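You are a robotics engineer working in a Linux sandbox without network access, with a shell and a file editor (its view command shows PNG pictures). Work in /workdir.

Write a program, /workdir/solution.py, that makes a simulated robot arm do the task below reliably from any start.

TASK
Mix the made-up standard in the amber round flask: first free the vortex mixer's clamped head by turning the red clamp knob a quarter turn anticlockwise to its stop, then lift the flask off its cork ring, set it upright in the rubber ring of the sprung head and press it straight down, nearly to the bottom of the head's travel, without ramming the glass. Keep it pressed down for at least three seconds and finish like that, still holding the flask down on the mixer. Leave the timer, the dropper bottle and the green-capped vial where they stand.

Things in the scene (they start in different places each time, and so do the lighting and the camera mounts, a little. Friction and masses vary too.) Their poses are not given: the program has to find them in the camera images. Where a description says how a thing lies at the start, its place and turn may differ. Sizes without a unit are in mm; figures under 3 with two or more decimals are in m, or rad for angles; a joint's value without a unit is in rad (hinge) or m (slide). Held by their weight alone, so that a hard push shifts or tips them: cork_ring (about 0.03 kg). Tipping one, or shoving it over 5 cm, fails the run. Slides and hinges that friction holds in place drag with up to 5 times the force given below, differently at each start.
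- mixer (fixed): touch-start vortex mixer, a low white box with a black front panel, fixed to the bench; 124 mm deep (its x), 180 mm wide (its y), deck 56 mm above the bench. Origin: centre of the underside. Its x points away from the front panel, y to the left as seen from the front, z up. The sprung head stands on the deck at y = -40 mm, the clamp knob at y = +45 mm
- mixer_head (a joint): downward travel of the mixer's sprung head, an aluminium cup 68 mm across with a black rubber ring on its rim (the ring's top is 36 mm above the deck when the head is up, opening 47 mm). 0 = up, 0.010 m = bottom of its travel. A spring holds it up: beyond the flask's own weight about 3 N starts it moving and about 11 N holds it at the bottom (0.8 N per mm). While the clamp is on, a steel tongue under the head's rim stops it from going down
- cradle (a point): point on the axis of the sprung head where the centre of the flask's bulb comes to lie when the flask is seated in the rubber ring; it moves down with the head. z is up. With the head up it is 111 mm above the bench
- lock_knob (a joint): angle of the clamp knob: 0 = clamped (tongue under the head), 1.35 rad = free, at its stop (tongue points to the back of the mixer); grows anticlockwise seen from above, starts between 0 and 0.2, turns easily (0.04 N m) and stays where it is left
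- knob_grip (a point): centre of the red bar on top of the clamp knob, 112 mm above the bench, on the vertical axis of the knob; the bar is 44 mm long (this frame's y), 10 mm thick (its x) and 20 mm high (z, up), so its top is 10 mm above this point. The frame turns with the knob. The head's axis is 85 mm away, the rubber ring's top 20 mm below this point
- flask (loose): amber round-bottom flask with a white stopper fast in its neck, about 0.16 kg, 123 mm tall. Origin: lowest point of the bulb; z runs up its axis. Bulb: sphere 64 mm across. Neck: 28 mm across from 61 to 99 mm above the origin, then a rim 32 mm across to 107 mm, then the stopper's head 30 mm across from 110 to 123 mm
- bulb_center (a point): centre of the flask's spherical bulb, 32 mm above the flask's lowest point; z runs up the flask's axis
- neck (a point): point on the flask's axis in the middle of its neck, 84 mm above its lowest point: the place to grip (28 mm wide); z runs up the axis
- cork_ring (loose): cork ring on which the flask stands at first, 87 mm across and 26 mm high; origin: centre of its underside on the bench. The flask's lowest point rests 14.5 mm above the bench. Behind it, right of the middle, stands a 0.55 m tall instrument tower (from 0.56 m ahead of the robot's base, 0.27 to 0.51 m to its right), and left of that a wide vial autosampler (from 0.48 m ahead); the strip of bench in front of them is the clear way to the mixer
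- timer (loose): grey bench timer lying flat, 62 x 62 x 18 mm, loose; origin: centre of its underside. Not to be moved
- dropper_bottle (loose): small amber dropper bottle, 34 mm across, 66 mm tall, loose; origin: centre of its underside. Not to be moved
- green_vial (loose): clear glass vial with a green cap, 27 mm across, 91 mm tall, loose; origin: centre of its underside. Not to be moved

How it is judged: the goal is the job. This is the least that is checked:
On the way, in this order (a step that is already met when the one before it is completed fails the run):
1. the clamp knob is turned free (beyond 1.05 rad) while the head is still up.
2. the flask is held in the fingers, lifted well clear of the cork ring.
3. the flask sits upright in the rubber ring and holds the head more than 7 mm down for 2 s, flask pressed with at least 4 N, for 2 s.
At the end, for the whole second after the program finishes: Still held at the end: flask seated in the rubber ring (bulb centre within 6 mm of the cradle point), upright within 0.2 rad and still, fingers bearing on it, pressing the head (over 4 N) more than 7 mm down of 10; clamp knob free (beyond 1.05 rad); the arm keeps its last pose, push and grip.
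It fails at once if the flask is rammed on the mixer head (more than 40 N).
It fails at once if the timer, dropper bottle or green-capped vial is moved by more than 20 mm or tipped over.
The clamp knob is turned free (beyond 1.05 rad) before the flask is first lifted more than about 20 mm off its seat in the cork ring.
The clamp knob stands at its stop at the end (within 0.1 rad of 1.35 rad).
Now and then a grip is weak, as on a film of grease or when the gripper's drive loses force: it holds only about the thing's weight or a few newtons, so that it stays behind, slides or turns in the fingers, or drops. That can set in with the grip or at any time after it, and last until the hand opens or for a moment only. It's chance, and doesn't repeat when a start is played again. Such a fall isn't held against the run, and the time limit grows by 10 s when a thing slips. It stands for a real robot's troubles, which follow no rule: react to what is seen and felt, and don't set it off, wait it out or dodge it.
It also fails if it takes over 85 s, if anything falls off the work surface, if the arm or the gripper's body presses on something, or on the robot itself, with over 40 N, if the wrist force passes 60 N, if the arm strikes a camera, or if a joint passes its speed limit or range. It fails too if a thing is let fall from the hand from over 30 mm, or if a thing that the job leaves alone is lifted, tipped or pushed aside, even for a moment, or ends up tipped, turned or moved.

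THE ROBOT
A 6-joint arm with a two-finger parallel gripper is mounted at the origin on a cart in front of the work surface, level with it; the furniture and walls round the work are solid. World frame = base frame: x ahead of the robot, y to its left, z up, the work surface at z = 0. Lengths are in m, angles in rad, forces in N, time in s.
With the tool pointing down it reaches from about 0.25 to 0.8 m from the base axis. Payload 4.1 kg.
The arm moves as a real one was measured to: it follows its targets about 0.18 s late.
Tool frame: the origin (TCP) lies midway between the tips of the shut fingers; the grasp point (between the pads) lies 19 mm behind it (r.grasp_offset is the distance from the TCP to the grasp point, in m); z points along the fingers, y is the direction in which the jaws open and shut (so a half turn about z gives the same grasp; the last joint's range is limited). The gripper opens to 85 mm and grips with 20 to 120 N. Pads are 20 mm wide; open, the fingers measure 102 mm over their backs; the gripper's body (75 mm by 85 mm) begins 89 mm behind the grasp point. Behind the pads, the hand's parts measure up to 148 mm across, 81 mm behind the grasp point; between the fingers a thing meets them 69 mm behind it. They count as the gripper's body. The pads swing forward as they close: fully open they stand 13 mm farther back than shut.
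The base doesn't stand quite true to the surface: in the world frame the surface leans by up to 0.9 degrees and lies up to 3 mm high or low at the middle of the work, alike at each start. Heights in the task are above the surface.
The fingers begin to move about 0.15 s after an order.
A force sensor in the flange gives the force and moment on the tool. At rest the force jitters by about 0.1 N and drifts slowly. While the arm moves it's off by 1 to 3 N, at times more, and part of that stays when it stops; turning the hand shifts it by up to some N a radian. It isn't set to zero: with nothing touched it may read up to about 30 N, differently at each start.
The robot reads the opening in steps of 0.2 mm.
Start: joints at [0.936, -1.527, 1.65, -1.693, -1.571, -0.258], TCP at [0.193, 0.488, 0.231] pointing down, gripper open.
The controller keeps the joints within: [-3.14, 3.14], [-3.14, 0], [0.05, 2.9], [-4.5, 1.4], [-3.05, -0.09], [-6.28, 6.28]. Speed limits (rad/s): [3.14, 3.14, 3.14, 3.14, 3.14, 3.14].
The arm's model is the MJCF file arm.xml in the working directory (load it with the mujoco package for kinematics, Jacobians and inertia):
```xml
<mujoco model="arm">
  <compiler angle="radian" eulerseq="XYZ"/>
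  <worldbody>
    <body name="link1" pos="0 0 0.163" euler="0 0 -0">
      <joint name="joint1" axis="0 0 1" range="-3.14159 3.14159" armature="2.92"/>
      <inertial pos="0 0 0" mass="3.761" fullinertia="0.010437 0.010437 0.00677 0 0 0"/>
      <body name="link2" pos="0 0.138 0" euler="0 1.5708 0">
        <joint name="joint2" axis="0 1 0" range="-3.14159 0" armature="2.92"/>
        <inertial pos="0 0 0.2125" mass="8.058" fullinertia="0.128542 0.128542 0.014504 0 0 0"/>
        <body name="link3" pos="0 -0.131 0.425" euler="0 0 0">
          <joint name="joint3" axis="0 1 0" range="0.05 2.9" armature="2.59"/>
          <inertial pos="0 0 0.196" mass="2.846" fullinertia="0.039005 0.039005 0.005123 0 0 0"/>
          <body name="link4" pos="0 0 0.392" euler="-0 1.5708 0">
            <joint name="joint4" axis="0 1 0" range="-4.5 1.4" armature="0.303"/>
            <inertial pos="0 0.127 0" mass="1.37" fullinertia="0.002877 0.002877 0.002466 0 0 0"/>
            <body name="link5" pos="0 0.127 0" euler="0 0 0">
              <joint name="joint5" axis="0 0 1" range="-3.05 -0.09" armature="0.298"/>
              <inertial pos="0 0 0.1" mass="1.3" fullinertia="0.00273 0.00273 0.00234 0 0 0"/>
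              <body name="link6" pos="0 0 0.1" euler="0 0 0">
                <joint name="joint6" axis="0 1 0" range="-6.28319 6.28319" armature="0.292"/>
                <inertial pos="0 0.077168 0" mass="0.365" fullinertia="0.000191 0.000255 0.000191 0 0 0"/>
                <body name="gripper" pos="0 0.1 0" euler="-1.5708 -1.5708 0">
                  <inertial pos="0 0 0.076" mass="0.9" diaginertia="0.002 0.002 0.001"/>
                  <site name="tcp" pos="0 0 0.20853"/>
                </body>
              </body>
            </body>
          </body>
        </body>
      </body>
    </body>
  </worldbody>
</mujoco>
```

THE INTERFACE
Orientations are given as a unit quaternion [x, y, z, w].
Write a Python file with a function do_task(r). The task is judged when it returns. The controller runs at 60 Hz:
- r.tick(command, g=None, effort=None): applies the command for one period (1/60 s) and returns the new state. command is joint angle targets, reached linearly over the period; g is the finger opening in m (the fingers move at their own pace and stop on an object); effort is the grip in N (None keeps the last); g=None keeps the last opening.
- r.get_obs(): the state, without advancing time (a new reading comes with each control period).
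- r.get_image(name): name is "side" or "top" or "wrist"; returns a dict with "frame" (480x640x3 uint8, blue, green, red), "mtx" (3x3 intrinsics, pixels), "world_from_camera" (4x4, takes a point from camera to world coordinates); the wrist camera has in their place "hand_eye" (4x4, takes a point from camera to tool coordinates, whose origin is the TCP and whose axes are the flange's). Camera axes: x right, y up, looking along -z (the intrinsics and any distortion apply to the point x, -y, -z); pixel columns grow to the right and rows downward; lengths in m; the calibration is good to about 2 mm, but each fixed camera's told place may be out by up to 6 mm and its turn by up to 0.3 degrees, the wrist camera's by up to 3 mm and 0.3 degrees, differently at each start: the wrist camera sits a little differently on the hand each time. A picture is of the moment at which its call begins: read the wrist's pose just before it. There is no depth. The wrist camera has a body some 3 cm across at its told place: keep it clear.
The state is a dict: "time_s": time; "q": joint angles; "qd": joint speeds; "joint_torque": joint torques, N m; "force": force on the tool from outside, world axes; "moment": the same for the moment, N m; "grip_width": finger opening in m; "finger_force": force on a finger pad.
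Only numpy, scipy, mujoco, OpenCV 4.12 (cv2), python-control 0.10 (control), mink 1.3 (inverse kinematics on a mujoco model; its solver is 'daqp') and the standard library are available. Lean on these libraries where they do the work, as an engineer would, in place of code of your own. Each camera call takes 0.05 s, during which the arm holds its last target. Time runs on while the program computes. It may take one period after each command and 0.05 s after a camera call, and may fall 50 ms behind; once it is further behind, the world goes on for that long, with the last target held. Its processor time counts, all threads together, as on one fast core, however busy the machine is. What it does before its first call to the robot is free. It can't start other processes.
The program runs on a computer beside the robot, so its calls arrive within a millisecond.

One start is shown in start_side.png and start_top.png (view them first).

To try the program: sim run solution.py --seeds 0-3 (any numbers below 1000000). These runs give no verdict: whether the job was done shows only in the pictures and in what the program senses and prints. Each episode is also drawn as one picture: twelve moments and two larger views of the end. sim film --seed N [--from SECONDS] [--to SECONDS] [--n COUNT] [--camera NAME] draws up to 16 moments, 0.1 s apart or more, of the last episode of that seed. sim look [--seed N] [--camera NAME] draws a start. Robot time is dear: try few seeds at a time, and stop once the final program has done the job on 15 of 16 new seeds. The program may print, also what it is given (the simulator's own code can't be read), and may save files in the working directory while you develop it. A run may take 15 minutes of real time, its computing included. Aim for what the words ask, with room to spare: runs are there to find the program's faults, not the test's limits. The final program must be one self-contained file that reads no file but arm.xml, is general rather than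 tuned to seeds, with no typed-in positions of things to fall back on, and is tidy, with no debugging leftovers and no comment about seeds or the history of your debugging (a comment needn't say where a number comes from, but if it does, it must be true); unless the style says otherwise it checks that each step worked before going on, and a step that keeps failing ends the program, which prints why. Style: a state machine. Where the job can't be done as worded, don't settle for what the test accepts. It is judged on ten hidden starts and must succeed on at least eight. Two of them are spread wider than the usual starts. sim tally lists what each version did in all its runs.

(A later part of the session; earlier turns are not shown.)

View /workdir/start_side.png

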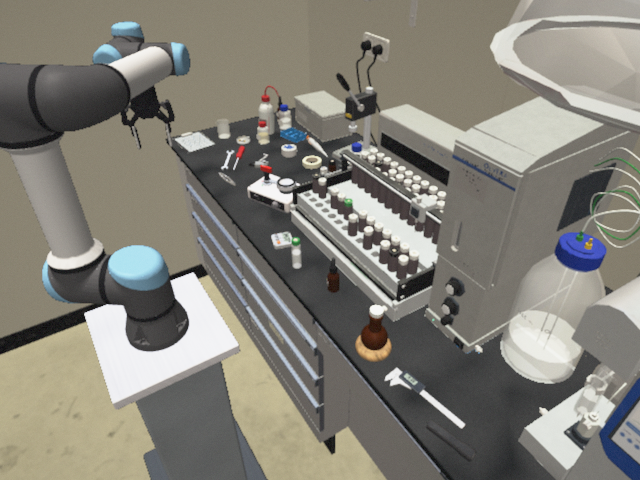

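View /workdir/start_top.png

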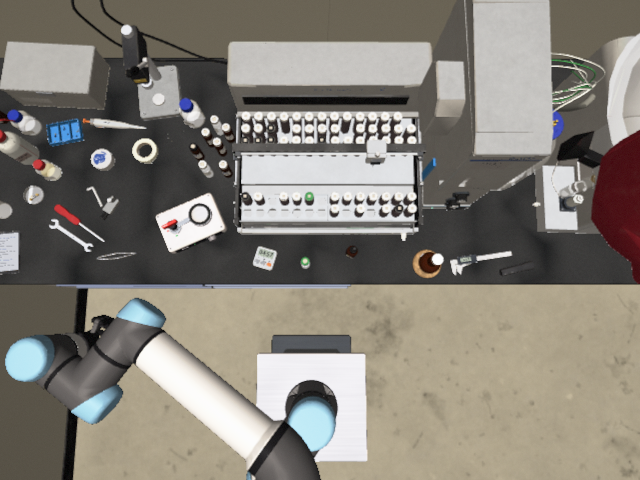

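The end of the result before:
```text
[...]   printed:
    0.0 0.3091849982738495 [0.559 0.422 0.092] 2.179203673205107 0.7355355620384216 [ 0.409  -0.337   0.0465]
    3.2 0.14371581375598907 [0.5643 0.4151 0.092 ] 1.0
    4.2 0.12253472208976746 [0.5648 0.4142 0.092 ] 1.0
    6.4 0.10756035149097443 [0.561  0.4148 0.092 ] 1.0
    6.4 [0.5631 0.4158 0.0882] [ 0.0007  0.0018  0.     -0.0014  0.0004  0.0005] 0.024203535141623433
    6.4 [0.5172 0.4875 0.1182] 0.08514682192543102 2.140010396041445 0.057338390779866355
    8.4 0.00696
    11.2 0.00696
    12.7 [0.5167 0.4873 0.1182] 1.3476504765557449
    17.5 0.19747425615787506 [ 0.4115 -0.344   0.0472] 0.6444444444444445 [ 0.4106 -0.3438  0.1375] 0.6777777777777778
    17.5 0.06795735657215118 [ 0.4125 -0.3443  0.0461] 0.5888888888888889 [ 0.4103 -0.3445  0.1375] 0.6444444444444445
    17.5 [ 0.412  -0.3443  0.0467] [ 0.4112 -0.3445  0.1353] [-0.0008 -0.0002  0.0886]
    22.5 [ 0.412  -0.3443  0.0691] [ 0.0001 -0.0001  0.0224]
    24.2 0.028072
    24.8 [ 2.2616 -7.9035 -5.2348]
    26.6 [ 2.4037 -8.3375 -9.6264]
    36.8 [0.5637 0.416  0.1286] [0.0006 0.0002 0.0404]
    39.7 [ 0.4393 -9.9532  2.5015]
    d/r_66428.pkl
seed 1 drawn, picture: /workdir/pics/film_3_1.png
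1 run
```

```bash
cd /workdir; python -c "import matplotlib" ; cat > show.py <<'E'
import sys,cv2,numpy as np,rec
np.set_printoptions(precision=2,suppress=True,linewidth=200)
def tab(D,t0,t1,n):
    for i in np.where((D['t']>t0)&(D['t']<t1))[0][::n]:
        print('%.2f cz %.2f p %s y %.3f %.3f F %s M %s w %.1f ff %.1f'%(D['t'][i],D['c'][i,2]*1e3,D['p'][i]*1e3,D['yc'][i],D['y'][i],D['F'][i],D['M'][i],D['w'][i]*1e3,D['ff'][i]))
def sheet(V,c=3):
    I=[cv2.putText(v.frame.copy(),'%.1f'%v.t,(5,20),0,.7,(0,255,255),2) for v in V]
    while len(I)%c:I.append(I[0]*0)
    cv2.imwrite('m.png',np.vstack([np.hstack(I[i:i+c]) for i in range(0,len(I),c)]))
E
python - <<'E'
from show import *
D,V=rec.load('d/r_66428.pkl')
tab(D,7.5,11.6,8);print();tab(D,19.5,26.6,7);print();tab(D,32,39.7,6)
sheet(V[4:])
E
```

View /workdir/m.png

View /workdir/pics/film_3_1.png

```text
7.52 cz 104.22 p [517.25 487.25 107.75] y 2.197 2.197 F [  3.84 -11.62  -6.54] M [-0.14 -0.06 -0.  ] w 35.0 ff 0.0
7.65 cz 104.22 p [517.2  487.45 105.05] y 2.197 2.197 F [  4.81 -12.13  -6.99] M [-0.18 -0.06 -0.01] w 35.0 ff 0.0
7.78 cz 104.22 p [517.2  487.5  104.42] y 2.197 2.197 F [  4.88 -12.09  -6.52] M [-0.16 -0.06 -0.02] w 35.0 ff 0.0
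7.92 cz 104.22 p [517.2  487.52 104.27] y 2.197 2.197 F [  4.74 -11.93  -6.58] M [-0.17 -0.05 -0.02] w 35.0 ff 0.0
8.05 cz 104.22 p [517.2  487.52 104.23] y 2.197 2.197 F [  5.03 -11.69  -6.43] M [-0.17 -0.05 -0.02] w 35.0 ff 0.0
8.18 cz 104.22 p [517.21 487.52 104.22] y 2.197 2.197 F [  5.41 -11.88  -6.46] M [-0.16 -0.06 -0.02] w 21.6 ff 0.0
8.32 cz 104.22 p [517.28 487.58 104.42] y 2.197 2.197 F [  4.31 -12.68  -4.6 ] M [-0.2  -0.02 -0.  ] w 7.0 ff 42.5
8.45 cz 104.22 p [517.28 487.58 104.42] y 2.197 2.197 F [  4.73 -12.35  -4.85] M [-0.18 -0.04 -0.01] w 7.0 ff 42.5
8.58 cz 104.22 p [517.28 487.58 104.42] y 2.201 2.198 F [  4.51 -12.44  -4.74] M [-0.18 -0.03 -0.02] w 7.0 ff 42.5
8.72 cz 104.22 p [517.28 487.57 104.41] y 2.220 2.201 F [  4.19 -12.34  -4.91] M [-0.2  -0.01 -0.14] w 7.0 ff 42.5
8.85 cz 104.22 p [517.27 487.57 104.42] y 2.261 2.217 F [  4.15 -12.05  -4.66] M [-0.19 -0.   -0.14] w 7.0 ff 42.5
8.98 cz 104.22 p [517.28 487.56 104.41] y 2.330 2.253 F [  3.79 -11.45  -5.65] M [-0.19 -0.03 -0.14] w 7.0 ff 42.5
9.12 cz 104.22 p [517.29 487.56 104.42] y 2.425 2.314 F [  3.65 -12.02  -4.86] M [-0.19 -0.04 -0.11] w 7.0 ff 42.5
9.25 cz 104.22 p [517.29 487.56 104.42] y 2.544 2.400 F [  4.56 -10.45  -5.08] M [-0.19 -0.08 -0.11] w 7.0 ff 42.5
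9.38 cz 104.22 p [517.3  487.56 104.41] y 2.680 2.511 F [  2.87 -10.64  -5.76] M [-0.17 -0.1  -0.09] w 7.0 ff 42.5
9.52 cz 104.22 p [517.31 487.56 104.42] y 2.826 2.640 F [ 3.45 -9.24 -5.08] M [-0.14 -0.17 -0.09] w 7.0 ff 42.5
9.65 cz 104.22 p [517.33 487.56 104.42] y 2.975 2.781 F [ 4.22 -9.66 -5.14] M [-0.11 -0.22 -0.07] w 7.0 ff 42.5
9.78 cz 104.22 p [517.34 487.57 104.42] y 3.117 2.928 F [ 2.88 -9.39 -4.89] M [-0.09 -0.27 -0.05] w 7.0 ff 42.5
9.92 cz 104.22 p [517.35 487.58 104.43] y 3.245 3.070 F [ 2.57 -7.73 -5.84] M [-0.05 -0.33 -0.03] w 7.0 ff 42.5
10.05 cz 104.22 p [517.36 487.58 104.42] y 3.353 3.201 F [ 4.09 -6.99 -4.59] M [ 0.   -0.37 -0.03] w 7.0 ff 42.5
10.18 cz 104.22 p [517.37 487.59 104.43] y 3.435 3.314 F [ 2.89 -6.42 -4.85] M [ 0.03 -0.43 -0.01] w 7.0 ff 42.4
10.32 cz 104.22 p [517.38 487.6  104.43] y 3.490 3.403 F [ 2.41 -7.33 -5.58] M [ 0.06 -0.44 -0.02] w 7.0 ff 42.4
10.45 cz 104.22 p [517.37 487.61 104.42] y 3.520 3.467 F [ 1.94 -6.21 -4.67] M [ 0.08 -0.44 -0.02] w 7.0 ff 42.4
10.58 cz 104.22 p [517.39 487.62 104.43] y 3.529 3.505 F [ 1.75 -5.97 -6.29] M [ 0.18 -0.49 -0.39] w 7.0 ff 42.8
10.72 cz 104.22 p [517.39 487.63 104.43] y 3.530 3.522 F [ 1.16 -6.47 -6.05] M [ 0.27 -0.44 -0.61] w 7.0 ff 44.6
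10.85 cz 104.22 p [517.4  487.63 104.44] y 3.530 3.527 F [ 1.45 -6.07 -5.85] M [ 0.28 -0.43 -0.68] w 7.0 ff 45.5
10.98 cz 104.22 p [517.41 487.63 104.45] y 3.530 3.529 F [ 1.69 -6.24 -5.93] M [ 0.29 -0.42 -0.7 ] w 7.0 ff 45.8
11.12 cz 104.22 p [517.4  487.64 104.44] y 3.530 3.529 F [ 1.74 -6.22 -5.94] M [ 0.3  -0.43 -0.7 ] w 7.0 ff 45.8
11.25 cz 104.22 p [517.4  487.64 104.44] y 3.530 3.529 F [ 1.75 -6.13 -5.93] M [ 0.29 -0.42 -0.7 ] w 7.0 ff 45.9
11.38 cz 104.22 p [517.39 487.63 104.43] y 3.530 3.529 F [  2.54  -5.74 -10.07] M [ 0.44 -0.61 -0.46] w 8.6 ff 28.1
11.52 cz 104.22 p [517.2  487.52 104.2 ] y 3.530 3.530 F [ 1.15 -7.99 -6.7 ] M [-0.03 -0.12  0.13] w 28.1 ff 0.0

19.52 cz 80.67 p [ 411.91 -344.13   81.61] y 3.142 3.142 F [ 2.22 -8.73 -6.88] M [-0.08 -0.11  0.12] w 36.0 ff 0.0
19.63 cz 80.67 p [ 411.95 -344.21   80.94] y 3.142 3.142 F [ 2.   -8.58 -7.1 ] M [-0.08 -0.12  0.13] w 36.0 ff 0.0
19.75 cz 80.67 p [ 411.97 -344.24   80.74] y 3.142 3.142 F [ 1.78 -8.7  -6.91] M [-0.07 -0.11  0.12] w 36.0 ff 0.0
19.87 cz 80.67 p [ 411.97 -344.25   80.69] y 3.142 3.142 F [ 1.93 -8.59 -7.03] M [-0.08 -0.11  0.14] w 36.0 ff 0.0
19.98 cz 80.59 p [ 411.98 -344.25   80.68] y 3.142 3.142 F [ 1.82 -8.52 -6.85] M [-0.08 -0.11  0.14] w 36.0 ff 0.0
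20.10 cz 80.01 p [ 411.98 -344.26   80.6 ] y 3.142 3.142 F [ 1.76 -8.61 -7.39] M [-0.08 -0.1   0.14] w 36.0 ff 0.0
20.22 cz 79.42 p [ 411.98 -344.26   80.22] y 3.142 3.142 F [ 1.64 -8.31 -6.87] M [-0.07 -0.12  0.12] w 36.0 ff 0.0
20.33 cz 78.84 p [ 411.98 -344.26   79.7 ] y 3.142 3.142 F [ 1.88 -8.44 -7.54] M [-0.08 -0.12  0.12] w 36.0 ff 0.0
20.45 cz 78.26 p [ 411.98 -344.25   79.13] y 3.142 3.142 F [ 2.48 -8.28 -7.72] M [-0.07 -0.13  0.12] w 36.0 ff 0.0
20.57 cz 77.67 p [ 411.98 -344.25   78.55] y 3.142 3.142 F [ 2.4  -8.84 -7.06] M [-0.07 -0.12  0.13] w 36.0 ff 0.0
20.68 cz 77.09 p [ 411.98 -344.25   77.97] y 3.142 3.142 F [ 2.21 -9.13 -6.32] M [-0.08 -0.12  0.14] w 36.0 ff 0.0
20.80 cz 76.51 p [ 411.98 -344.25   77.39] y 3.142 3.142 F [ 2.14 -9.31 -6.5 ] M [-0.07 -0.1   0.13] w 36.0 ff 0.0
20.92 cz 75.92 p [ 411.98 -344.25   76.81] y 3.142 3.142 F [ 1.7  -9.03 -7.12] M [-0.07 -0.12  0.13] w 36.0 ff 0.0
21.03 cz 75.34 p [ 411.98 -344.25   76.22] y 3.142 3.142 F [ 2.07 -8.59 -6.87] M [-0.08 -0.11  0.13] w 36.0 ff 0.0
21.15 cz 74.76 p [ 411.98 -344.25   75.64] y 3.142 3.142 F [ 2.41 -8.99 -7.43] M [-0.08 -0.11  0.13] w 36.0 ff 0.0
21.27 cz 74.17 p [ 411.98 -344.25   75.05] y 3.142 3.142 F [ 2.81 -8.56 -7.18] M [-0.08 -0.13  0.12] w 36.0 ff 0.0
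21.38 cz 73.59 p [ 411.97 -344.25   74.46] y 3.142 3.142 F [ 2.36 -8.74 -6.79] M [-0.07 -0.11  0.13] w 36.0 ff 0.0
21.50 cz 73.01 p [ 411.98 -344.25   73.89] y 3.142 3.142 F [ 1.82 -8.27 -6.42] M [-0.07 -0.11  0.12] w 36.0 ff 0.0
21.62 cz 72.42 p [ 411.98 -344.25   73.3 ] y 3.142 3.142 F [ 2.19 -8.23 -6.47] M [-0.07 -0.1   0.12] w 36.0 ff 0.0
21.73 cz 71.84 p [ 411.98 -344.25   72.72] y 3.142 3.142 F [ 2.31 -8.54 -6.28] M [-0.08 -0.1   0.12] w 36.0 ff 0.0
21.85 cz 71.26 p [ 411.98 -344.25   72.14] y 3.142 3.142 F [ 2.47 -8.02 -6.29] M [-0.07 -0.11  0.11] w 36.0 ff 0.0
21.97 cz 70.67 p [ 411.98 -344.25   71.55] y 3.142 3.142 F [ 1.82 -8.2  -6.99] M [-0.08 -0.11  0.12] w 36.0 ff 0.0
22.08 cz 70.09 p [ 411.99 -344.24   70.97] y 3.142 3.142 F [ 2.35 -8.13 -6.94] M [-0.07 -0.1   0.11] w 36.0 ff 0.0
22.20 cz 69.51 p [ 411.98 -344.25   70.39] y 3.142 3.142 F [ 2.15 -8.5  -6.62] M [-0.08 -0.12  0.13] w 36.0 ff 0.0
22.32 cz 68.92 p [ 411.98 -344.25   69.8 ] y 3.142 3.142 F [ 2.45 -8.68 -6.65] M [-0.08 -0.11  0.12] w 36.0 ff 0.0
22.43 cz 68.34 p [ 412.   -344.28   69.26] y 3.142 3.142 F [ 2.13 -8.31 -5.26] M [-0.09 -0.09  0.12] w 36.0 ff 0.5
22.55 cz 69.09 p [ 412.09 -344.41   68.94] y 3.142 3.142 F [ 1.62 -7.68 -1.93] M [0.08 0.03 0.12] w 36.0 ff 1.8
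22.67 cz 69.09 p [ 412.1  -344.43   69.1 ] y 3.142 3.142 F [ 1.81 -7.71 -3.94] M [ 0.05 -0.01  0.12] w 36.0 ff 1.0
22.78 cz 69.09 p [ 412.09 -344.41   69.18] y 3.142 3.142 F [ 1.83 -7.71 -4.42] M [ 0.03 -0.03  0.11] w 36.0 ff 0.7
22.90 cz 69.09 p [ 412.08 -344.41   69.2 ] y 3.142 3.142 F [ 2.1  -7.61 -4.64] M [ 0.01 -0.04  0.11] w 36.0 ff 0.7
23.02 cz 69.09 p [ 412.08 -344.41   69.21] y 3.142 3.142 F [ 2.08 -7.48 -4.72] M [ 0.01 -0.03  0.12] w 36.0 ff 0.6
23.13 cz 70.37 p [ 412.08 -344.4    69.22] y 3.142 3.142 F [ 1.98 -7.72 -4.84] M [ 0.01 -0.05  0.11] w 36.0 ff 0.6
23.25 cz 72.09 p [ 412.02 -344.33   69.97] y 3.142 3.142 F [ 2.45 -8.3  -6.74] M [-0.07 -0.11  0.12] w 36.0 ff 0.0
23.37 cz 72.09 p [ 412.05 -344.37   71.31] y 3.142 3.142 F [ 2.21 -8.59 -6.77] M [-0.08 -0.11  0.12] w 36.0 ff 0.0
23.48 cz 72.09 p [ 412.05 -344.36   71.86] y 3.142 3.142 F [ 2.34 -8.14 -6.76] M [-0.07 -0.12  0.13] w 36.0 ff 0.0
23.60 cz 72.09 p [ 412.04 -344.35   72.03] y 3.142 3.142 F [ 2.47 -7.96 -7.01] M [-0.07 -0.11  0.11] w 36.0 ff 0.0
23.72 cz 72.09 p [ 412.04 -344.35   72.07] y 3.142 3.142 F [ 2.41 -8.03 -7.22] M [-0.06 -0.12  0.12] w 36.0 ff 0.0
23.83 cz 72.09 p [ 412.04 -344.35   72.08] y 3.142 3.142 F [ 2.59 -8.26 -6.98] M [-0.07 -0.13  0.12] w 36.0 ff 0.0
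23.95 cz 72.09 p [ 412.03 -344.35   72.08] y 3.142 3.142 F [ 2.61 -7.58 -7.06] M [-0.07 -0.12  0.12] w 36.0 ff 0.0
24.07 cz 72.09 p [ 412.13 -344.45   72.25] y 3.142 3.142 F [ 2.44 -7.89 -5.22] M [ 0.01 -0.1   0.12] w 28.1 ff 58.8
24.18 cz 72.09 p [ 412.11 -344.44   72.25] y 3.142 3.142 F [ 2.15 -7.99 -5.27] M [ 0.   -0.1   0.13] w 28.1 ff 58.8
24.30 cz 72.09 p [ 412.12 -344.43   72.25] y 3.142 3.142 F [ 2.41 -8.08 -4.95] M [-0.   -0.11  0.12] w 28.1 ff 58.8
24.42 cz 72.09 p [ 412.11 -344.44   72.25] y 3.142 3.142 F [ 2.25 -7.86 -5.25] M [ 0.01 -0.1   0.12] w 28.1 ff 58.8
24.53 cz 72.09 p [ 412.11 -344.44   72.25] y 3.142 3.142 F [ 2.01 -7.94 -5.2 ] M [-0.01 -0.1   0.12] w 28.1 ff 58.8
24.65 cz 72.09 p [ 412.12 -344.44   72.26] y 3.142 3.142 F [ 2.14 -7.79 -5.34] M [ 0.   -0.1   0.13] w 28.1 ff 58.8
24.82 cz 72.10 p [ 412.11 -344.44   72.25] y 3.142 3.142 F [ 2.17 -7.96 -5.18] M [ 0.   -0.1   0.12] w 28.1 ff 58.8
24.93 cz 76.63 p [ 412.06 -344.37   72.33] y 3.142 3.142 F [ 2.39 -8.   -7.5 ] M [-0.09 -0.12  0.12] w 28.1 ff 58.9
25.05 cz 95.39 p [ 411.84 -344.09   75.36] y 3.142 3.142 F [  1.87  -8.26 -10.4 ] M [-0.08 -0.12  0.12] w 28.1 ff 59.1
25.17 cz 127.62 p [ 411.85 -344.12   88.51] y 3.142 3.142 F [ 2.87 -8.2  -9.54] M [-0.08 -0.12  0.12] w 28.1 ff 59.1
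25.28 cz 164.62 p [ 412.16 -344.53  113.88] y 3.142 3.142 F [ 2.83 -8.18 -9.68] M [-0.08 -0.13  0.11] w 28.1 ff 59.1
25.40 cz 195.33 p [ 412.53 -345.02  146.78] y 3.142 3.142 F [ 2.02 -8.29 -8.36] M [-0.09 -0.13  0.12] w 28.1 ff 59.1
25.52 cz 211.86 p [ 412.66 -345.2   178.4 ] y 3.142 3.142 F [  2.02  -7.92 -10.05] M [-0.09 -0.13  0.12] w 28.1 ff 59.1
25.63 cz 215.00 p [ 412.51 -344.98  200.4 ] y 3.142 3.142 F [ 2.28 -9.23 -8.14] M [-0.08 -0.14  0.12] w 28.1 ff 59.1
25.75 cz 215.00 p [ 412.25 -344.62  210.38] y 3.142 3.142 F [ 2.74 -8.21 -9.05] M [-0.08 -0.14  0.12] w 28.1 ff 59.1
25.87 cz 215.00 p [ 412.08 -344.4   213.55] y 3.142 3.142 F [ 2.1  -7.53 -9.38] M [-0.07 -0.12  0.12] w 28.1 ff 59.1
25.98 cz 215.00 p [ 412.01 -344.31  214.46] y 3.142 3.142 F [ 2.54 -7.99 -9.43] M [-0.08 -0.13  0.12] w 28.1 ff 59.1
26.15 cz 215.00 p [ 411.99 -344.28  214.77] y 3.142 3.142 F [ 2.38 -8.31 -9.75] M [-0.08 -0.14  0.11] w 28.1 ff 59.1
26.27 cz 215.00 p [ 411.99 -344.27  214.82] y 3.142 3.142 F [ 2.48 -8.4  -9.57] M [-0.08 -0.14  0.13] w 28.1 ff 59.1
26.38 cz 215.00 p [ 411.98 -344.27  214.82] y 3.142 3.142 F [ 2.27 -8.28 -9.42] M [-0.07 -0.14  0.12] w 28.1 ff 59.1
26.50 cz 215.00 p [ 411.98 -344.28  214.83] y 3.142 3.142 F [ 2.33 -8.22 -9.7 ] M [-0.08 -0.15  0.13] w 28.1 ff 59.1

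32.02 cz 144.22 p [562.99 415.75 144.  ] y 3.142 3.142 F [ 1.56 -7.58 -8.81] M [-0.07 -0.12  0.12] w 28.1 ff 59.1
32.12 cz 144.22 p [563.   415.75 143.99] y 3.142 3.142 F [ 1.57 -7.75 -8.93] M [-0.08 -0.12  0.11] w 28.1 ff 59.1
32.22 cz 144.22 p [563.   415.76 143.99] y 3.142 3.142 F [ 1.44 -7.82 -8.6 ] M [-0.08 -0.13  0.12] w 28.1 ff 59.1
32.32 cz 144.22 p [563.   415.75 143.99] y 3.142 3.142 F [ 1.24 -8.06 -8.57] M [-0.07 -0.13  0.12] w 28.1 ff 59.1
32.42 cz 143.82 p [563.   415.76 143.97] y 3.142 3.142 F [ 1.41 -7.69 -8.55] M [-0.07 -0.14  0.11] w 28.1 ff 59.1
32.52 cz 143.42 p [563.   415.76 143.78] y 3.142 3.142 F [ 1.27 -7.75 -8.64] M [-0.06 -0.12  0.12] w 28.1 ff 59.1
32.62 cz 143.02 p [563.   415.76 143.45] y 3.142 3.142 F [ 1.13 -7.96 -8.76] M [-0.07 -0.13  0.12] w 28.1 ff 59.1
32.72 cz 142.62 p [563.   415.76 143.08] y 3.142 3.142 F [ 1.31 -7.96 -8.12] M [-0.07 -0.11  0.12] w 28.1 ff 59.1
32.82 cz 142.22 p [563.   415.75 142.69] y 3.142 3.142 F [ 1.77 -7.64 -8.57] M [-0.07 -0.13  0.12] w 28.1 ff 59.1
32.92 cz 141.82 p [563.   415.75 142.3 ] y 3.142 3.142 F [ 1.97 -8.24 -8.39] M [-0.08 -0.13  0.12] w 28.1 ff 59.1
33.02 cz 141.42 p [563.   415.76 141.89] y 3.142 3.142 F [ 1.52 -8.39 -8.05] M [-0.07 -0.12  0.12] w 28.1 ff 59.1
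33.12 cz 141.02 p [563.   415.75 141.49] y 3.142 3.142 F [ 1.28 -8.27 -8.67] M [-0.08 -0.12  0.12] w 28.1 ff 59.1
33.22 cz 140.62 p [563.   415.76 141.09] y 3.142 3.142 F [ 1.55 -8.23 -8.19] M [-0.08 -0.12  0.13] w 28.1 ff 59.1
33.32 cz 140.22 p [563.   415.75 140.69] y 3.142 3.142 F [ 1.81 -8.33 -8.45] M [-0.08 -0.12  0.13] w 28.1 ff 59.1
33.42 cz 139.82 p [563.   415.75 140.3 ] y 3.142 3.142 F [ 1.73 -8.41 -8.76] M [-0.08 -0.12  0.13] w 28.1 ff 59.1
33.52 cz 139.42 p [562.99 415.76 139.9 ] y 3.142 3.142 F [ 1.44 -8.2  -8.45] M [-0.06 -0.08  0.11] w 28.1 ff 59.1
33.62 cz 139.02 p [562.98 415.78 139.52] y 3.142 3.142 F [ 1.25 -8.2  -8.07] M [-0.05 -0.02  0.12] w 28.1 ff 59.1
33.72 cz 138.62 p [562.98 415.8  139.15] y 3.142 3.142 F [ 1.61 -8.06 -7.56] M [0.   0.04 0.12] w 28.1 ff 59.2
33.82 cz 138.22 p [563.1  415.84 139.01] y 3.142 3.142 F [ 1.25 -8.34 -4.53] M [-0.16  0.09  0.13] w 28.1 ff 59.5
33.92 cz 137.82 p [563.17 415.87 138.84] y 3.142 3.142 F [ 0.68 -8.62 -3.43] M [-0.19  0.13  0.12] w 28.1 ff 59.6
34.02 cz 137.42 p [563.19 415.87 138.5 ] y 3.142 3.142 F [ 1.19 -8.86 -3.62] M [-0.21  0.14  0.13] w 28.1 ff 59.6
34.12 cz 137.02 p [563.21 415.87 138.13] y 3.142 3.142 F [ 1.09 -8.54 -3.03] M [-0.21  0.13  0.13] w 28.1 ff 59.6
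34.22 cz 136.62 p [563.22 415.87 137.77] y 3.142 3.142 F [ 1.1  -8.92 -2.77] M [-0.22  0.13  0.13] w 28.1 ff 59.6
34.32 cz 136.22 p [563.24 415.88 137.4 ] y 3.142 3.142 F [ 1.22 -9.17 -2.21] M [-0.22  0.15  0.14] w 28.1 ff 59.7
34.42 cz 135.82 p [563.25 415.88 137.03] y 3.142 3.142 F [ 0.81 -8.8  -2.  ] M [-0.22  0.15  0.13] w 28.1 ff 59.7
34.52 cz 135.42 p [563.26 415.89 136.67] y 3.142 3.142 F [ 1.27 -9.07 -1.34] M [-0.25  0.17  0.13] w 28.1 ff 59.7
34.62 cz 135.02 p [563.28 415.89 136.3 ] y 3.142 3.142 F [ 0.95 -8.73 -0.6 ] M [-0.25  0.17  0.12] w 28.1 ff 59.8
34.72 cz 134.62 p [563.29 415.9  135.94] y 3.142 3.142 F [ 1.04 -9.07 -1.11] M [-0.26  0.18  0.12] w 28.1 ff 59.8
34.82 cz 134.22 p [563.31 415.89 135.57] y 3.142 3.142 F [ 1.32 -9.28 -0.93] M [-0.28  0.16  0.13] w 28.1 ff 59.8
34.92 cz 133.82 p [563.32 415.9  135.21] y 3.142 3.142 F [ 1.35 -9.2  -0.43] M [-0.29  0.17  0.12] w 28.1 ff 59.8
35.02 cz 133.42 p [563.34 415.9  134.84] y 3.142 3.142 F [ 1.28 -9.39  0.05] M [-0.29  0.18  0.13] w 28.1 ff 59.9
35.12 cz 133.02 p [563.35 415.91 134.48] y 3.142 3.142 F [ 1.22 -9.16  0.39] M [-0.3   0.19  0.13] w 28.1 ff 59.9
35.22 cz 132.62 p [563.37 415.91 134.11] y 3.142 3.142 F [ 0.98 -8.95  0.73] M [-0.32  0.19  0.12] w 28.1 ff 59.9
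35.32 cz 132.22 p [563.38 415.92 133.74] y 3.142 3.142 F [ 1.27 -8.99  0.73] M [-0.32  0.21  0.12] w 28.1 ff 59.9
35.42 cz 131.82 p [563.4  415.92 133.38] y 3.142 3.142 F [ 0.71 -8.88  1.15] M [-0.33  0.21  0.12] w 28.1 ff 60.0
35.52 cz 131.42 p [563.41 415.93 133.01] y 3.142 3.142 F [ 0.78 -9.36  1.32] M [-0.34  0.22  0.13] w 28.1 ff 60.0
35.62 cz 131.02 p [563.43 415.93 132.64] y 3.142 3.142 F [ 0.8  -9.11  1.52] M [-0.35  0.22  0.14] w 28.1 ff 60.0
35.72 cz 130.62 p [563.44 415.93 132.28] y 3.142 3.142 F [ 0.62 -8.95  2.22] M [-0.36  0.21  0.11] w 28.1 ff 60.0
35.82 cz 130.22 p [563.46 415.93 131.91] y 3.142 3.142 F [ 0.56 -9.22  2.24] M [-0.37  0.23  0.13] w 28.1 ff 60.1
35.92 cz 129.82 p [563.47 415.94 131.55] y 3.142 3.142 F [ 0.57 -9.17  2.76] M [-0.39  0.24  0.13] w 28.1 ff 60.1
36.02 cz 129.42 p [563.49 415.94 131.18] y 3.142 3.142 F [ 0.69 -9.17  3.05] M [-0.4   0.24  0.12] w 28.1 ff 60.1
36.12 cz 129.02 p [563.5  415.95 130.8 ] y 3.142 3.142 F [ 0.22 -9.18  3.19] M [-0.41  0.23  0.13] w 28.1 ff 60.2
36.22 cz 128.62 p [563.52 415.95 130.44] y 3.142 3.142 F [ 0.39 -9.01  3.29] M [-0.42  0.25  0.11] w 28.1 ff 60.2
36.32 cz 128.22 p [563.53 415.95 130.08] y 3.142 3.142 F [ 0.39 -9.27  3.52] M [-0.42  0.26  0.12] w 28.1 ff 60.2
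36.42 cz 127.82 p [563.55 415.96 129.72] y 3.142 3.142 F [ 0.77 -9.64  3.79] M [-0.43  0.26  0.11] w 28.1 ff 60.2
36.52 cz 127.42 p [563.56 415.96 129.34] y 3.142 3.142 F [ 0.74 -9.58  3.5 ] M [-0.46  0.25  0.13] w 28.1 ff 60.3
36.62 cz 127.02 p [563.57 415.97 128.98] y 3.142 3.142 F [ 0.63 -9.55  4.02] M [-0.45  0.25  0.12] w 28.1 ff 60.3
36.72 cz 126.62 p [563.64 415.99 128.69] y 3.142 3.142 F [ 0.58 -9.99  6.25] M [-0.51  0.29  0.12] w 28.1 ff 60.5
36.82 cz 128.61 p [563.77 416.03 128.6 ] y 3.142 3.142 F [  0.47 -10.21   8.77] M [-0.62  0.38  0.13] w 28.1 ff 60.8
36.92 cz 128.61 p [563.8  416.03 128.77] y 3.142 3.142 F [  0.04 -10.51   4.13] M [-0.55  0.39  0.13] w 28.1 ff 60.3
37.02 cz 128.61 p [563.97 416.07 129.29] y 3.142 3.142 F [  0.28 -10.67   4.17] M [-0.65  0.48  0.13] w 28.1 ff 60.3
37.12 cz 128.61 p [564.07 416.09 129.6 ] y 3.142 3.142 F [ -0.03 -10.39   3.64] M [-0.68  0.5   0.13] w 28.1 ff 60.3
37.22 cz 128.61 p [564.1  416.11 129.7 ] y 3.142 3.142 F [  0.28 -10.55   3.32] M [-0.65  0.49  0.13] w 28.1 ff 60.3
37.32 cz 128.61 p [564.11 416.11 129.74] y 3.142 3.142 F [ -0.02 -10.24   3.55] M [-0.67  0.49  0.12] w 28.1 ff 60.3
37.47 cz 128.78 p [564.11 416.11 129.75] y 3.142 3.142 F [ -0.01 -10.52   3.55] M [-0.66  0.48  0.12] w 28.1 ff 60.3
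37.57 cz 129.53 p [564.09 416.11 129.85] y 3.142 3.142 F [  0.24 -10.25   3.09] M [-0.65  0.47  0.12] w 28.1 ff 60.3
37.67 cz 129.61 p [564.08 416.09 130.23] y 3.142 3.142 F [  0.28 -10.45   2.73] M [-0.68  0.48  0.12] w 28.1 ff 60.2
37.77 cz 129.61 p [564.11 416.1  130.52] y 3.142 3.142 F [  0.2  -10.62   2.5 ] M [-0.65  0.47  0.12] w 28.1 ff 60.2
37.87 cz 129.61 p [564.09 416.1  130.62] y 3.142 3.142 F [  0.03 -10.14   2.22] M [-0.61  0.45  0.11] w 28.1 ff 60.2
37.97 cz 129.61 p [564.08 416.1  130.66] y 3.142 3.142 F [ 0.16 -9.9   2.29] M [-0.61  0.45  0.12] w 28.1 ff 60.2
38.07 cz 129.61 p [564.09 416.11 130.67] y 3.142 3.142 F [ 0.42 -9.93  2.35] M [-0.62  0.45  0.12] w 28.1 ff 60.2
38.17 cz 129.61 p [564.09 416.1  130.67] y 3.142 3.142 F [ 0.59 -9.78  2.45] M [-0.61  0.45  0.11] w 28.1 ff 60.2
38.27 cz 129.61 p [564.09 416.1  130.69] y 3.142 3.142 F [  0.08 -10.08   2.37] M [-0.61  0.44  0.12] w 28.1 ff 60.2
38.37 cz 129.61 p [564.08 416.11 130.67] y 3.142 3.142 F [  0.09 -10.03   2.45] M [-0.61  0.44  0.12] w 28.1 ff 60.2
38.47 cz 129.61 p [564.08 416.1  130.67] y 3.142 3.142 F [ 0.14 -9.99  2.4 ] M [-0.61  0.44  0.11] w 28.1 ff 60.2
38.57 cz 129.61 p [564.08 416.1  130.67] y 3.142 3.142 F [  0.45 -10.29   2.49] M [-0.61  0.44  0.12] w 28.1 ff 60.2
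38.67 cz 129.61 p [564.09 416.1  130.68] y 3.142 3.142 F [ 0.43 -9.86  2.31] M [-0.63  0.45  0.13] w 28.1 ff 60.2
38.77 cz 129.61 p [564.08 416.11 130.69] y 3.142 3.142 F [ 0.43 -9.89  2.68] M [-0.61  0.45  0.12] w 28.1 ff 60.2
38.87 cz 129.61 p [564.08 416.11 130.69] y 3.142 3.142 F [ 0.37 -9.78  2.13] M [-0.61  0.44  0.13] w 28.1 ff 60.2
38.97 cz 129.61 p [564.08 416.1  130.67] y 3.142 3.142 F [  0.43 -10.2    2.52] M [-0.62  0.46  0.12] w 28.1 ff 60.2
39.07 cz 129.61 p [564.08 416.11 130.68] y 3.142 3.142 F [  0.37 -10.07   2.46] M [-0.61  0.44  0.12] w 28.1 ff 60.2
39.17 cz 129.61 p [564.08 416.11 130.67] y 3.142 3.142 F [ 0.2  -9.85  2.23] M [-0.61  0.46  0.12] w 28.1 ff 60.2
39.27 cz 129.61 p [564.09 416.1  130.69] y 3.142 3.142 F [ 0.36 -9.92  2.54] M [-0.61  0.44  0.13] w 28.1 ff 60.2
39.37 cz 129.61 p [564.08 416.1  130.67] y 3.142 3.142 F [  0.54 -10.25   2.53] M [-0.62  0.45  0.11] w 28.1 ff 60.2
39.47 cz 129.61 p [564.08 416.11 130.67] y 3.142 3.142 F [  0.19 -10.1    2.53] M [-0.61  0.44  0.12] w 28.1 ff 60.2
39.57 cz 129.61 p [564.08 416.11 130.68] y 3.142 3.142 F [ 0.31 -9.79  2.44] M [-0.61  0.45  0.12] w 28.1 ff 60.2
39.67 cz 129.61 p [564.08 416.11 130.67] y 3.142 3.142 F [ 0.33 -9.67  2.55] M [-0.61  0.45  0.12] w 28.1 ff 60.2
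```

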